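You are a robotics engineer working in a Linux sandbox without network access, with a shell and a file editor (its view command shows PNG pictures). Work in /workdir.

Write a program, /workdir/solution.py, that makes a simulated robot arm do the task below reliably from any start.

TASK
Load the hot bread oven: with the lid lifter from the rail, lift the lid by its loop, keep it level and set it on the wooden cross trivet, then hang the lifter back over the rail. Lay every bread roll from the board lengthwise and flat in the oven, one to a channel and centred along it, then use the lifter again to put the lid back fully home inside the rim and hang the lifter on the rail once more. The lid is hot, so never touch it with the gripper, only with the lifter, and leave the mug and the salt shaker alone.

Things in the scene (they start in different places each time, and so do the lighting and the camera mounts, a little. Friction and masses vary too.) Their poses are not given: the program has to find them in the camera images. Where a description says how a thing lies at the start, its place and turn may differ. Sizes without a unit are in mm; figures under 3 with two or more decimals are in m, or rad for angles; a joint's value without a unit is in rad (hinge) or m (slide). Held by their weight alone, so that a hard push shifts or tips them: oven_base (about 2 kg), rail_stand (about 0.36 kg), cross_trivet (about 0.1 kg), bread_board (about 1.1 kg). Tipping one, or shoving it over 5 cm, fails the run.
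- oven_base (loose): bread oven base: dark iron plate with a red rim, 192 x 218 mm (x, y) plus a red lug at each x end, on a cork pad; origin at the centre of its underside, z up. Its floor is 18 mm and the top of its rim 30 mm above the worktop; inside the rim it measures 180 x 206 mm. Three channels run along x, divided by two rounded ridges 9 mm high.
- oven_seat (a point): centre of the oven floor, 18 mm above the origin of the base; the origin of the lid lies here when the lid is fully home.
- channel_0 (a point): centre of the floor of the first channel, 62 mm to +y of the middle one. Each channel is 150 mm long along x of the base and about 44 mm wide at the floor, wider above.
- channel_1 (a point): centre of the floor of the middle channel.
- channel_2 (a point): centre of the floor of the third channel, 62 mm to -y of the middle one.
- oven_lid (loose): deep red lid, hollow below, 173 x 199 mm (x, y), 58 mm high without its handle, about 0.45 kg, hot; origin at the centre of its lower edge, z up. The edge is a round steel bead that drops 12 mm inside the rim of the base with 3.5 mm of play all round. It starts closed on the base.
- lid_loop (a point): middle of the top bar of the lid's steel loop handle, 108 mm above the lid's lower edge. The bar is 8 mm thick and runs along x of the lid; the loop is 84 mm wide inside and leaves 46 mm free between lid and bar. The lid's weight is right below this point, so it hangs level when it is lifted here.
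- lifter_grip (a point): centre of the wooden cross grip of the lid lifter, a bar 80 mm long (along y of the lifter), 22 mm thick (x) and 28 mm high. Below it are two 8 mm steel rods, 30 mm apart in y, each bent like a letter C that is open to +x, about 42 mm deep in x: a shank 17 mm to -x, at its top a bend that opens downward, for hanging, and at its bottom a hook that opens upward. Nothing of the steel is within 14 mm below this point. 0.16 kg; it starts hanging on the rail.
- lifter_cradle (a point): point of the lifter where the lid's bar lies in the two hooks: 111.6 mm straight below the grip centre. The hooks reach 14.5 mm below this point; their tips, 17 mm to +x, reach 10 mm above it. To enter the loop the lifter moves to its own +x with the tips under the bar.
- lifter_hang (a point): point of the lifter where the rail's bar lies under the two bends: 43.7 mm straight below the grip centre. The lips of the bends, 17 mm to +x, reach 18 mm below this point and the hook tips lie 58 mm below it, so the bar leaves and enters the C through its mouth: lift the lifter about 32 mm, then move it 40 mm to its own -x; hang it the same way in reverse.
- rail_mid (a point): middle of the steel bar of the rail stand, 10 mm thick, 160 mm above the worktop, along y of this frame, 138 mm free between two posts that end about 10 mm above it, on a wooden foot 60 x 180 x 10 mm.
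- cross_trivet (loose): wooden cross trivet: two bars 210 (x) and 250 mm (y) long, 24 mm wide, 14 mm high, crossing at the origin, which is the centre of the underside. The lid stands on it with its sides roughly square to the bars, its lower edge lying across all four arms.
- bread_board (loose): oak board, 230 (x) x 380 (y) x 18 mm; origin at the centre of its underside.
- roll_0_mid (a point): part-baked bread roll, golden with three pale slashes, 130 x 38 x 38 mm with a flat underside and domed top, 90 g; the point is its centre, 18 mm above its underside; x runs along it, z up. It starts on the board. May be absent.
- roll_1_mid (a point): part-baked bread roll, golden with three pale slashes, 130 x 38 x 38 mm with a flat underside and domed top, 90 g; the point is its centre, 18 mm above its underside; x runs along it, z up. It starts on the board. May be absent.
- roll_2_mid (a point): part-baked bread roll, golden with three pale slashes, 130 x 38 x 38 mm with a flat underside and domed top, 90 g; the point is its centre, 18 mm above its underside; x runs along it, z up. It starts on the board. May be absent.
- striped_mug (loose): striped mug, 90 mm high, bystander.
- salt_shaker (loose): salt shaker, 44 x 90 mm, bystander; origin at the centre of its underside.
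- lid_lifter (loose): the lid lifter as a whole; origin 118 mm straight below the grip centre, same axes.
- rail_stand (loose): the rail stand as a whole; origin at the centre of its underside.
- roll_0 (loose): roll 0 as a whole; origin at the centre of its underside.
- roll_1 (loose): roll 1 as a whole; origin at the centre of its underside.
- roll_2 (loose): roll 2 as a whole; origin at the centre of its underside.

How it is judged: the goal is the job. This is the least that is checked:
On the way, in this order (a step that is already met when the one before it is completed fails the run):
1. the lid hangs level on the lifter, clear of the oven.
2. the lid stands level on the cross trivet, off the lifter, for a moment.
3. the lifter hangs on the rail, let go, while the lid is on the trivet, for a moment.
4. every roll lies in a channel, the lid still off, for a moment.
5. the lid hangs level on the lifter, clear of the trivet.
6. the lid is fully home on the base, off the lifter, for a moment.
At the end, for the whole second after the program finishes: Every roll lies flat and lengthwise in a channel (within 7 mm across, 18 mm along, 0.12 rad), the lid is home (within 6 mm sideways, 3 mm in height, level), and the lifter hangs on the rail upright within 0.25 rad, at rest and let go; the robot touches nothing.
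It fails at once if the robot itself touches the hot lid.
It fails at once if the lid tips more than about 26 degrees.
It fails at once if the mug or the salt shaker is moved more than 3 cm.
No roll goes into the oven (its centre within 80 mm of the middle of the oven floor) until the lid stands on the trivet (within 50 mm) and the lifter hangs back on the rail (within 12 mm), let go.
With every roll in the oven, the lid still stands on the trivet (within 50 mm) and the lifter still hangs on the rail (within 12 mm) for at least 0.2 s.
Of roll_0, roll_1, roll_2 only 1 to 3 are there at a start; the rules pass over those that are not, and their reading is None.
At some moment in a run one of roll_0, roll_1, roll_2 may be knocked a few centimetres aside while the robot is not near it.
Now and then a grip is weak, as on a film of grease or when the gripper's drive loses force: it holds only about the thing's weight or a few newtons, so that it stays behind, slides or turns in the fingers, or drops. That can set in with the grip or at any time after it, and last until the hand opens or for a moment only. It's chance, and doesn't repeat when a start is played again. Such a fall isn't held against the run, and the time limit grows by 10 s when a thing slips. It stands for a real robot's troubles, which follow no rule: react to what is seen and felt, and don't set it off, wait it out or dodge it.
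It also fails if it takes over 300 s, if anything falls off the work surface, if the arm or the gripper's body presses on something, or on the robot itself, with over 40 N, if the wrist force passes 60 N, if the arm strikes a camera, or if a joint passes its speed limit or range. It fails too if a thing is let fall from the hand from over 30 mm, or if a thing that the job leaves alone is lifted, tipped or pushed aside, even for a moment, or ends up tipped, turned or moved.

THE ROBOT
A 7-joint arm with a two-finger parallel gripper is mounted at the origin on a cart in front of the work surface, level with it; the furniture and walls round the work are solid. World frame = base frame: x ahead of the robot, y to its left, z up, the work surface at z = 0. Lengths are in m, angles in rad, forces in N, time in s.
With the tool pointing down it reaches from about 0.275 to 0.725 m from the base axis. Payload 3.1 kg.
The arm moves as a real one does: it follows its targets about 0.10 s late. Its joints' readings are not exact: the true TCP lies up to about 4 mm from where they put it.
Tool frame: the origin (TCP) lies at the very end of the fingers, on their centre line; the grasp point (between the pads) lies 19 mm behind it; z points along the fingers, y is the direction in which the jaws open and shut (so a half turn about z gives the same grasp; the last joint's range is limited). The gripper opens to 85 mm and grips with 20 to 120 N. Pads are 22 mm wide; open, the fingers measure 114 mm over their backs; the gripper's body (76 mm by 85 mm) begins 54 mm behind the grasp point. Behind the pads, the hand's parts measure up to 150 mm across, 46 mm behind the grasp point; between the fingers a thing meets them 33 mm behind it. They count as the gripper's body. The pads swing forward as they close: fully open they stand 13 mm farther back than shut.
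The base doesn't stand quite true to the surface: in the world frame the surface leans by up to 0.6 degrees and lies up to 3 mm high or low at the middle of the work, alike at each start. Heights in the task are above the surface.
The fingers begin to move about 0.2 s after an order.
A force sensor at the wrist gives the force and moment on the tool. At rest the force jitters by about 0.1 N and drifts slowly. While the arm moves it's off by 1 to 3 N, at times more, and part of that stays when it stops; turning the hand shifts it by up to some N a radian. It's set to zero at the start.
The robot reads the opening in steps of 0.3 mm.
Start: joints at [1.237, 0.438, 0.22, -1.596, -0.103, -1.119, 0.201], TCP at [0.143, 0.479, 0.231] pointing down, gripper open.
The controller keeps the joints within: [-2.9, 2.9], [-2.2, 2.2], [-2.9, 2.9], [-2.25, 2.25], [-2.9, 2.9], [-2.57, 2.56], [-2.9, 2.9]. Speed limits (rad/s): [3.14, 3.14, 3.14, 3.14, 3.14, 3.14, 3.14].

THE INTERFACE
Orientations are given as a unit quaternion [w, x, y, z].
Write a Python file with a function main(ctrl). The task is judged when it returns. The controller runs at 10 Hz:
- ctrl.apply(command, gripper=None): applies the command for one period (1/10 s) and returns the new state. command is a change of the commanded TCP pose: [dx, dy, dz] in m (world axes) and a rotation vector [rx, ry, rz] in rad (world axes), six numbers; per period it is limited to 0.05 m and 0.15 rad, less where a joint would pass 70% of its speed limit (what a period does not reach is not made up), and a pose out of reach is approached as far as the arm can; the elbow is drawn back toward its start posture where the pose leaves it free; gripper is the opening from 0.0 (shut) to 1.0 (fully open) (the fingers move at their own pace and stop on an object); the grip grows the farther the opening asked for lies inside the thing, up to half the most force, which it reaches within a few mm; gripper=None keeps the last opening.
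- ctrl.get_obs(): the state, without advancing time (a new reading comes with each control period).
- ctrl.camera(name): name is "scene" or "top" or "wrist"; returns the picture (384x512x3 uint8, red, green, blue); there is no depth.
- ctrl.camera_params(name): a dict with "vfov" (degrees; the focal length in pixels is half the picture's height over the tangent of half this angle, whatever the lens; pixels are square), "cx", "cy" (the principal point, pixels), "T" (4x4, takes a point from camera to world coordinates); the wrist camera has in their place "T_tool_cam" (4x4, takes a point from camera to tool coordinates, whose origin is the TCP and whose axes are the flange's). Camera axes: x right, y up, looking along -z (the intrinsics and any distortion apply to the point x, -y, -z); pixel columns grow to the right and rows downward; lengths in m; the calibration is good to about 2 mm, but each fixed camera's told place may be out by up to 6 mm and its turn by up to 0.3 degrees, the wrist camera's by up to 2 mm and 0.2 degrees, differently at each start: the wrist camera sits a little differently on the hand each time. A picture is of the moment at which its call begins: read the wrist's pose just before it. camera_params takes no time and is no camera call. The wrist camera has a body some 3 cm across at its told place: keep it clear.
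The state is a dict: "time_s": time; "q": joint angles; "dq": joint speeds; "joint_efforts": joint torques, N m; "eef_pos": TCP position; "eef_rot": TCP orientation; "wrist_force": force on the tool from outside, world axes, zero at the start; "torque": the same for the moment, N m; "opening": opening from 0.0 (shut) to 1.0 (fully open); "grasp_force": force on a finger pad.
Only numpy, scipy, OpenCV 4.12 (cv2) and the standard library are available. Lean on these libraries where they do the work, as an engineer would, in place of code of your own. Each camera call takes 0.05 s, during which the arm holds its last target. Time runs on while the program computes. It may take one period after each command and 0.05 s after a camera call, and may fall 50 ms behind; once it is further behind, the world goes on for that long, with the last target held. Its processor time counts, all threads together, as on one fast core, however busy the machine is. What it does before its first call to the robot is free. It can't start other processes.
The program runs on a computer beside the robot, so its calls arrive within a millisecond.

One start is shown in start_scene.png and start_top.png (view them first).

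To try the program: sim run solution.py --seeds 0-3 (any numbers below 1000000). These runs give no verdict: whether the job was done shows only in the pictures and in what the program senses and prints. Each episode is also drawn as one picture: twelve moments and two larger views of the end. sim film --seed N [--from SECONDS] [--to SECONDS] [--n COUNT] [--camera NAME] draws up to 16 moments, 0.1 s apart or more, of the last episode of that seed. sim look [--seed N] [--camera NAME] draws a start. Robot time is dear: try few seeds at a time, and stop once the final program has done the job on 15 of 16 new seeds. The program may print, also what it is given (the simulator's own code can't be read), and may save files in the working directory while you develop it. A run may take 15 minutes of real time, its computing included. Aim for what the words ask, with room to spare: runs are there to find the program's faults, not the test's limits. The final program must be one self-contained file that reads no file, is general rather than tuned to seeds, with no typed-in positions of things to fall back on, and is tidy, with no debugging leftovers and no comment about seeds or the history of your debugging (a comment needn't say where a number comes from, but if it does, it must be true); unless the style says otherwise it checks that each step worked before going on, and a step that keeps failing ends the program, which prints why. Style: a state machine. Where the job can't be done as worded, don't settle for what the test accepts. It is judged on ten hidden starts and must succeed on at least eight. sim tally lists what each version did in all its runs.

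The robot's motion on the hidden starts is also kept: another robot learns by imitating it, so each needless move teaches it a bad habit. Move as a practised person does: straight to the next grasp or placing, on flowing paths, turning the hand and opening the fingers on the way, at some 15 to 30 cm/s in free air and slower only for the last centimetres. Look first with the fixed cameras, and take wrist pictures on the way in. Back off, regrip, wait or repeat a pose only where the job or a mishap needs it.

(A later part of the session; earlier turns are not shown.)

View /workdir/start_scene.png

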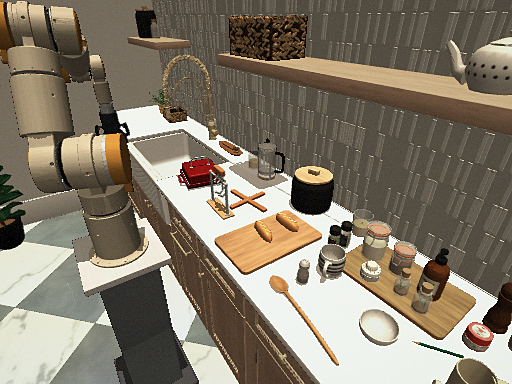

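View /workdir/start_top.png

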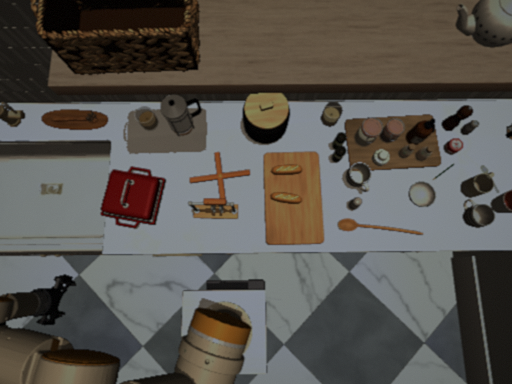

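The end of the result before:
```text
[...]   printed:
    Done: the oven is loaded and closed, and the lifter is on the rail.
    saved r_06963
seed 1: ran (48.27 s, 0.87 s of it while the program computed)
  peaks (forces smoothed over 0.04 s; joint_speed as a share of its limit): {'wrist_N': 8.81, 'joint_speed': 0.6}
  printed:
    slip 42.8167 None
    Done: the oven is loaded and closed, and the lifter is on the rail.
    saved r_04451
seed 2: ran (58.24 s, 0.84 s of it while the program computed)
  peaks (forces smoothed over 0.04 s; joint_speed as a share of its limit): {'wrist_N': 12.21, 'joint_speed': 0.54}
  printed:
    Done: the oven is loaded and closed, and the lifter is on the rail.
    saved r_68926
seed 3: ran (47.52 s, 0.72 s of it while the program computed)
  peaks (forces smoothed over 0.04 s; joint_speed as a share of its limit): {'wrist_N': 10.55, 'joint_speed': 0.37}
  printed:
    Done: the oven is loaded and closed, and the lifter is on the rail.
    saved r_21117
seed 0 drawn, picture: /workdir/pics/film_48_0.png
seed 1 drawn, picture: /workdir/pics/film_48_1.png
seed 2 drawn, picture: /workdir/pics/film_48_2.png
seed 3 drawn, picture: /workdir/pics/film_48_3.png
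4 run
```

```bash
cd /workdir; for r in r_04451 r_21117; do python3 show.py $r f 1 99; done;  python3 show.py r_04451 p 26 99
```

View /workdir/d/a.png

View /workdir/pics/film_48_3.png

```text
  3.0 p1 see_hung_lifter:525 [ 0.4811 -0.0257 -0.0014 -0.0833 -0.0007 -0.0068] d [ 5.8 -6.1 -1.4  9.7 -3.5 -0.2] 0.77 79
  3.5 p2 see_hung_lifter:525 [ 0.4802 -0.025   0.0006 -0.0736  0.      0.    ] d [-0.8  0.7  2.   9.8  0.7  6.8] 0.71 171
  3.5 p2 take_lifter:551 [ 0.6284 -0.003  -0.0005  0.0044] d [ 8.9 -4.2 -0.5  5.8] 0.77 161
  5.2 p3 see_held_lifter:533 [ 0.0005 -0.0014  0.0046] d [ 0.5 -1.4  4.6] 0.72 26
  5.6 p4 see_held_lifter:533 [ 0.      0.0001 -0.0002] d [ 0.   0.1 -0.2] 0.72 26
  7.8 p5 see_lid:603 [0.4531 0.3015 0.0031 0.0378] d [ 3.7 -4.4  3.1 10.5] 1.0 129
  8.4 p6 see_held_lifter:533 [-0.0001 -0.0002  0.0018] d [-0.1 -0.2  1.8] 1.0 36
  8.4 p6 see_lid:603 [0.4527 0.3026 0.0037 0.0355] d [-0.4  1.1  0.6 -2.3] 0.99 103
 10.3 p7 see_held_lifter:533 [-0.0001 -0.0001  0.0015] d [-0.1 -0.1  1.5] 1.0 36
 10.7 p8 see_held_lifter:533 [-0.0001 -0.0001  0.0012] d [-0.1 -0.1  1.2] 1.0 36
 10.7 p8 hook_lid:627 [ 0.0026 -0.0011  0.0012  0.0021 -0.0104  0.0166] d [  2.6  -1.1   1.2   2.1 -10.4  16.6] 0.95 103
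 14.2 p9 set_lid:647 [ 0.6276 -0.0022  0.0157  0.0057  0.0066  0.0109] d [-0.8  0.8  2.2  1.3  6.6 10.9] 0.93 100
 14.2 p9 see_held_lifter:533 [-0.0001 -0.0001  0.0015] d [-0.1 -0.1  1.5] 1.0 36
 16.8 p10 see_held_lifter:533 [-0.      0.0001 -0.0007] d [-0.   0.1 -0.7] 0.53 19
 16.8 p10 hang_lifter:577 [ 0.4802 -0.025   0.0006 -0.0736] d [-0.2  0.1 -0.  11.2] 0.91 67
 19.3 p11 see_hung_lifter:525 [ 0.4804 -0.0252  0.0006 -0.0818 -0.0001 -0.0379] d [  0.2  -0.2  -0.   -8.3  -0.1 -37.9] 0.79 180
 20.7 p12 pick_roll:667 [ 0.5024 -0.2888 -0.0008 -1.6062] d [ 7.9 -8.  -0.6  4.4] 0.91 64
 20.7 p12 pick_roll:669 [ 0.6243 -0.2983  0.0172  1.4306] d [ 7.3 -6.5  0.   3.1] 1.0 66
 21.0 p13 pick_roll:678 [ 0.6239 -0.2986  0.0173  1.4318] d [-0.3 -0.3  0.1  1.2] 0.98 106
 25.8 p14 place_roll:699 [ 0.002   0.0007  0.0009 -0.016  -0.0767] d [  2.    0.7   0.9 -16.  -76.7] 0.91 59
 25.8 p14 place_roll:701 [0.4528 0.3024 0.0041 0.0356] d [ 0.1 -0.2  0.3  0.1] 0.99 68
 27.6 p15 place_roll:707 [-0.0023  0.001   0.003   0.0018] d [-2.3  1.   3.   1.8] 0.93 99
 29.1 p16 see_hung_lifter:525 [ 0.4797 -0.025   0.0005 -0.084   0.     -0.0268] d [-0.7  0.2 -0.  -2.2  0.1 11.1] 0.84 107
 29.6 p17 see_hung_lifter:525 [ 0.4812 -0.0253  0.0009 -0.0673  0.      0.    ] d [ 1.5 -0.3  0.4 16.7 -0.  26.8] 0.81 177
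 31.3 p18 see_held_lifter:533 [ 0.0003 -0.0007  0.0003] d [ 0.3 -0.7  0.3] 0.69 25
 31.7 p19 see_held_lifter:533 [ 0.     -0.0001  0.    ] d [ 0.  -0.1  0. ] 0.72 26
 33.7 p20 see_lid:601 [ 0.6282 -0.0036  0.0153  0.0037] d [ 0.7 -1.4 -0.4 -2. ] 0.94 146
 34.0 p21 see_held_lifter:533 [ 0.0001  0.     -0.0005] d [ 0.1  0.  -0.5] 1.0 37
 34.0 p21 see_lid:601 [ 0.6279 -0.0029  0.0153  0.0041] d [-0.3  0.7 -0.   0.4] 0.95 146
 35.9 p22 see_held_lifter:533 [ 0.     -0.0002  0.0011] d [ 0.  -0.2  1.1] 0.97 35
 36.3 p23 see_held_lifter:533 [-0.     -0.0001  0.0006] d [-0.  -0.1  0.6] 1.0 36
 36.3 p23 hook_lid:627 [ 0.0005 -0.0011  0.0003 -0.0003 -0.003  -0.0526] d [  0.5  -1.1   0.3  -0.3  -3.  -52.6] 0.96 102
 39.8 p24 set_lid:647 [ 0.4528  0.3028  0.0224  0.0377 -0.0012  0.0077] d [ 0.   0.4  0.7  2.1 -1.2  7.7] 0.93 42
 39.8 p24 see_held_lifter:533 [-0.     -0.0001  0.0008] d [-0.  -0.1  0.8] 0.97 35
 42.8 p25 see_held_lifter:533 [ 0.0002 -0.0002  0.0007] d [ 0.2 -0.2  0.7] 0.47 17
 42.8 p25 hang_lifter:577 [ 0.4812 -0.0253  0.0009 -0.0673] d [ 0.7 -0.1 -0.  15.1] 0.91 68
 46.0 p26 see_hung_lifter:525 [ 0.4804 -0.0254  0.0009 -0.0866  0.0003  0.0146] d [ -0.8  -0.2  -0.  -19.3   0.3  14.6] 0.77 166
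  2.7 p1 see_hung_lifter:525 [ 0.4552 -0.0095 -0.0016 -0.0458  0.0267 -0.031 ] d [  3.    6.7  -1.6   0.4   1.3 -21. ] 0.82 75
  3.3 p2 see_hung_lifter:525 [ 0.4548 -0.0087  0.0013 -0.0396  0.      0.    ] d [ -0.4   0.8   2.9   6.2 -26.7  31. ] 0.66 164
  3.3 p2 take_lifter:551 [ 0.5902 -0.0281 -0.0004 -0.0156] d [ 4.6  6.9 -0.4 -5.7] 0.99 186
  4.9 p3 see_held_lifter:533 [-0.0009 -0.0005  0.0029] d [-0.9 -0.5  2.9] 0.81 29
  5.4 p4 see_held_lifter:533 [-0.0001 -0.0001  0.0006] d [-0.1 -0.1  0.6] 0.86 31
  7.6 p5 see_lid:603 [ 0.4697 -0.2963  0.0001  0.0399] d [-15.1   6.    0.1   6. ] 0.96 102
  8.3 p6 see_held_lifter:533 [-0.0001 -0.0001  0.0008] d [-0.1 -0.1  0.8] 1.0 36
  8.3 p6 see_lid:603 [ 0.469  -0.2957  0.      0.0358] d [-0.7  0.6 -0.1 -4.1] 0.98 108
 10.2 p7 see_held_lifter:533 [-0.0001 -0.0004  0.0018] d [-0.1 -0.4  1.8] 0.94 34
 10.6 p8 see_held_lifter:533 [-0.0001 -0.0003  0.0016] d [-0.1 -0.3  1.6] 1.0 36
 10.6 p8 hook_lid:627 [ 0.003  -0.0001  0.0007  0.0044 -0.008   0.0201] d [ 3.  -0.1  0.7  4.4 -8.  20.1] 0.9 98
 13.9 p9 set_lid:647 [ 0.5876 -0.027   0.016  -0.0201  0.0108  0.0106] d [-2.7  1.1  2.4 -4.5 10.8 10.6] 1.0 106
 13.9 p9 see_held_lifter:533 [-0.0001 -0.0003  0.0016] d [-0.1 -0.3  1.6] 0.97 35
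 16.5 p10 see_held_lifter:533 [-0.0001 -0.0002  0.0004] d [-0.1 -0.2  0.4] 0.65 24
 16.5 p10 hang_lifter:577 [ 0.4548 -0.0087  0.0013 -0.0396] d [-0.1 -0.  -0.   9.3] 0.92 70
 19.0 p11 see_hung_lifter:525 [ 0.4549 -0.0087  0.0013 -0.0495 -0.     -0.0431] d [  0.1  -0.   -0.   -9.8  -0.  -43.1] 0.82 176
 20.3 p12 pick_roll:667 [0.4764 0.2903 0.0039 1.5077] d [1.1 7.4 4.1 4.8] 0.95 69
 20.3 p12 pick_roll:669 [0.471  0.2622 0.0218 1.5625] d [ 1.1  6.  -0.1 15.4] 0.98 111
 20.7 p13 pick_roll:678 [0.4708 0.262  0.022  1.5598] d [-0.2 -0.2  0.1 -2.7] 0.96 115
 25.2 p14 place_roll:699 [ 0.0017 -0.001   0.0015 -0.0009 -0.0428] d [  1.7  -1.    1.5  -0.9 -42.8] 0.89 56
 25.2 p14 place_roll:701 [ 0.4691 -0.2956 -0.0001  0.0374] d [ 0.1  0.1 -0.1  1.7] 0.99 67
 27.1 p15 place_roll:707 [-0.0008 -0.0004  0.0044 -0.0011] d [-0.8 -0.4  4.4 -1.1] 0.95 102
 28.5 p16 see_hung_lifter:525 [ 0.4541 -0.0094  0.0013 -0.044   0.0008 -0.0368] d [-0.8 -0.7 -0.   5.5  0.8  6.3] 0.79 176
 29.1 p17 see_hung_lifter:525 [ 0.4561 -0.0086  0.0024 -0.0326  0.      0.    ] d [ 2.   0.9  1.1 11.4 -0.8 36.8] 0.78 166
 30.7 p18 see_held_lifter:533 [-0.0011 -0.0003  0.0014] d [-1.1 -0.3  1.4] 0.84 32
 31.2 p19 see_held_lifter:533 [-0.     -0.0001  0.0002] d [-0.  -0.1  0.2] 0.89 34
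 33.2 p20 see_lid:601 [ 0.589  -0.0278  0.0151 -0.0214] d [ 1.4 -0.8 -0.9 -1.4] 0.99 154
 33.6 p21 see_held_lifter:533 [-0.0002 -0.0003  0.0008] d [-0.2 -0.3  0.8] 0.97 38
 33.6 p21 see_lid:601 [ 0.5884 -0.0274  0.0154 -0.0211] d [-0.6  0.3  0.3  0.4] 0.98 145
 35.4 p22 see_held_lifter:533 [-0.0002 -0.0004  0.0026] d [-0.2 -0.4  2.6] 0.97 35
 35.9 p23 see_held_lifter:533 [-0.0002 -0.0004  0.0027] d [-0.2 -0.4  2.7] 0.97 36
 35.9 p23 hook_lid:627 [ 0.0002 -0.0025  0.0001  0.0014 -0.0039 -0.0308] d [  0.2  -2.5   0.1   1.4  -3.9 -30.8] 1.0 107
 39.0 p24 set_lid:647 [ 0.4686 -0.2952  0.0189  0.0381 -0.0012  0.0093] d [-0.5  0.4  0.8  0.7 -1.2  9.3] 0.96 45
 39.0 p24 see_held_lifter:533 [-0.0001 -0.0005  0.0025] d [-0.1 -0.5  2.5] 0.95 35
 42.1 p25 see_held_lifter:533 [ 0.0001  0.0001 -0.0007] d [ 0.1  0.1 -0.7] 0.58 22
 42.1 p25 hang_lifter:577 [ 0.4561 -0.0086  0.0024 -0.0326] d [ 1.2  0.2 -0.  16.5] 0.92 68
 45.2 p26 see_hung_lifter:525 [ 0.455  -0.0088  0.0024 -0.0496  0.0006 -0.0098] d [ -1.1  -0.2  -0.  -17.    0.6  -9.8] 0.81 174
```

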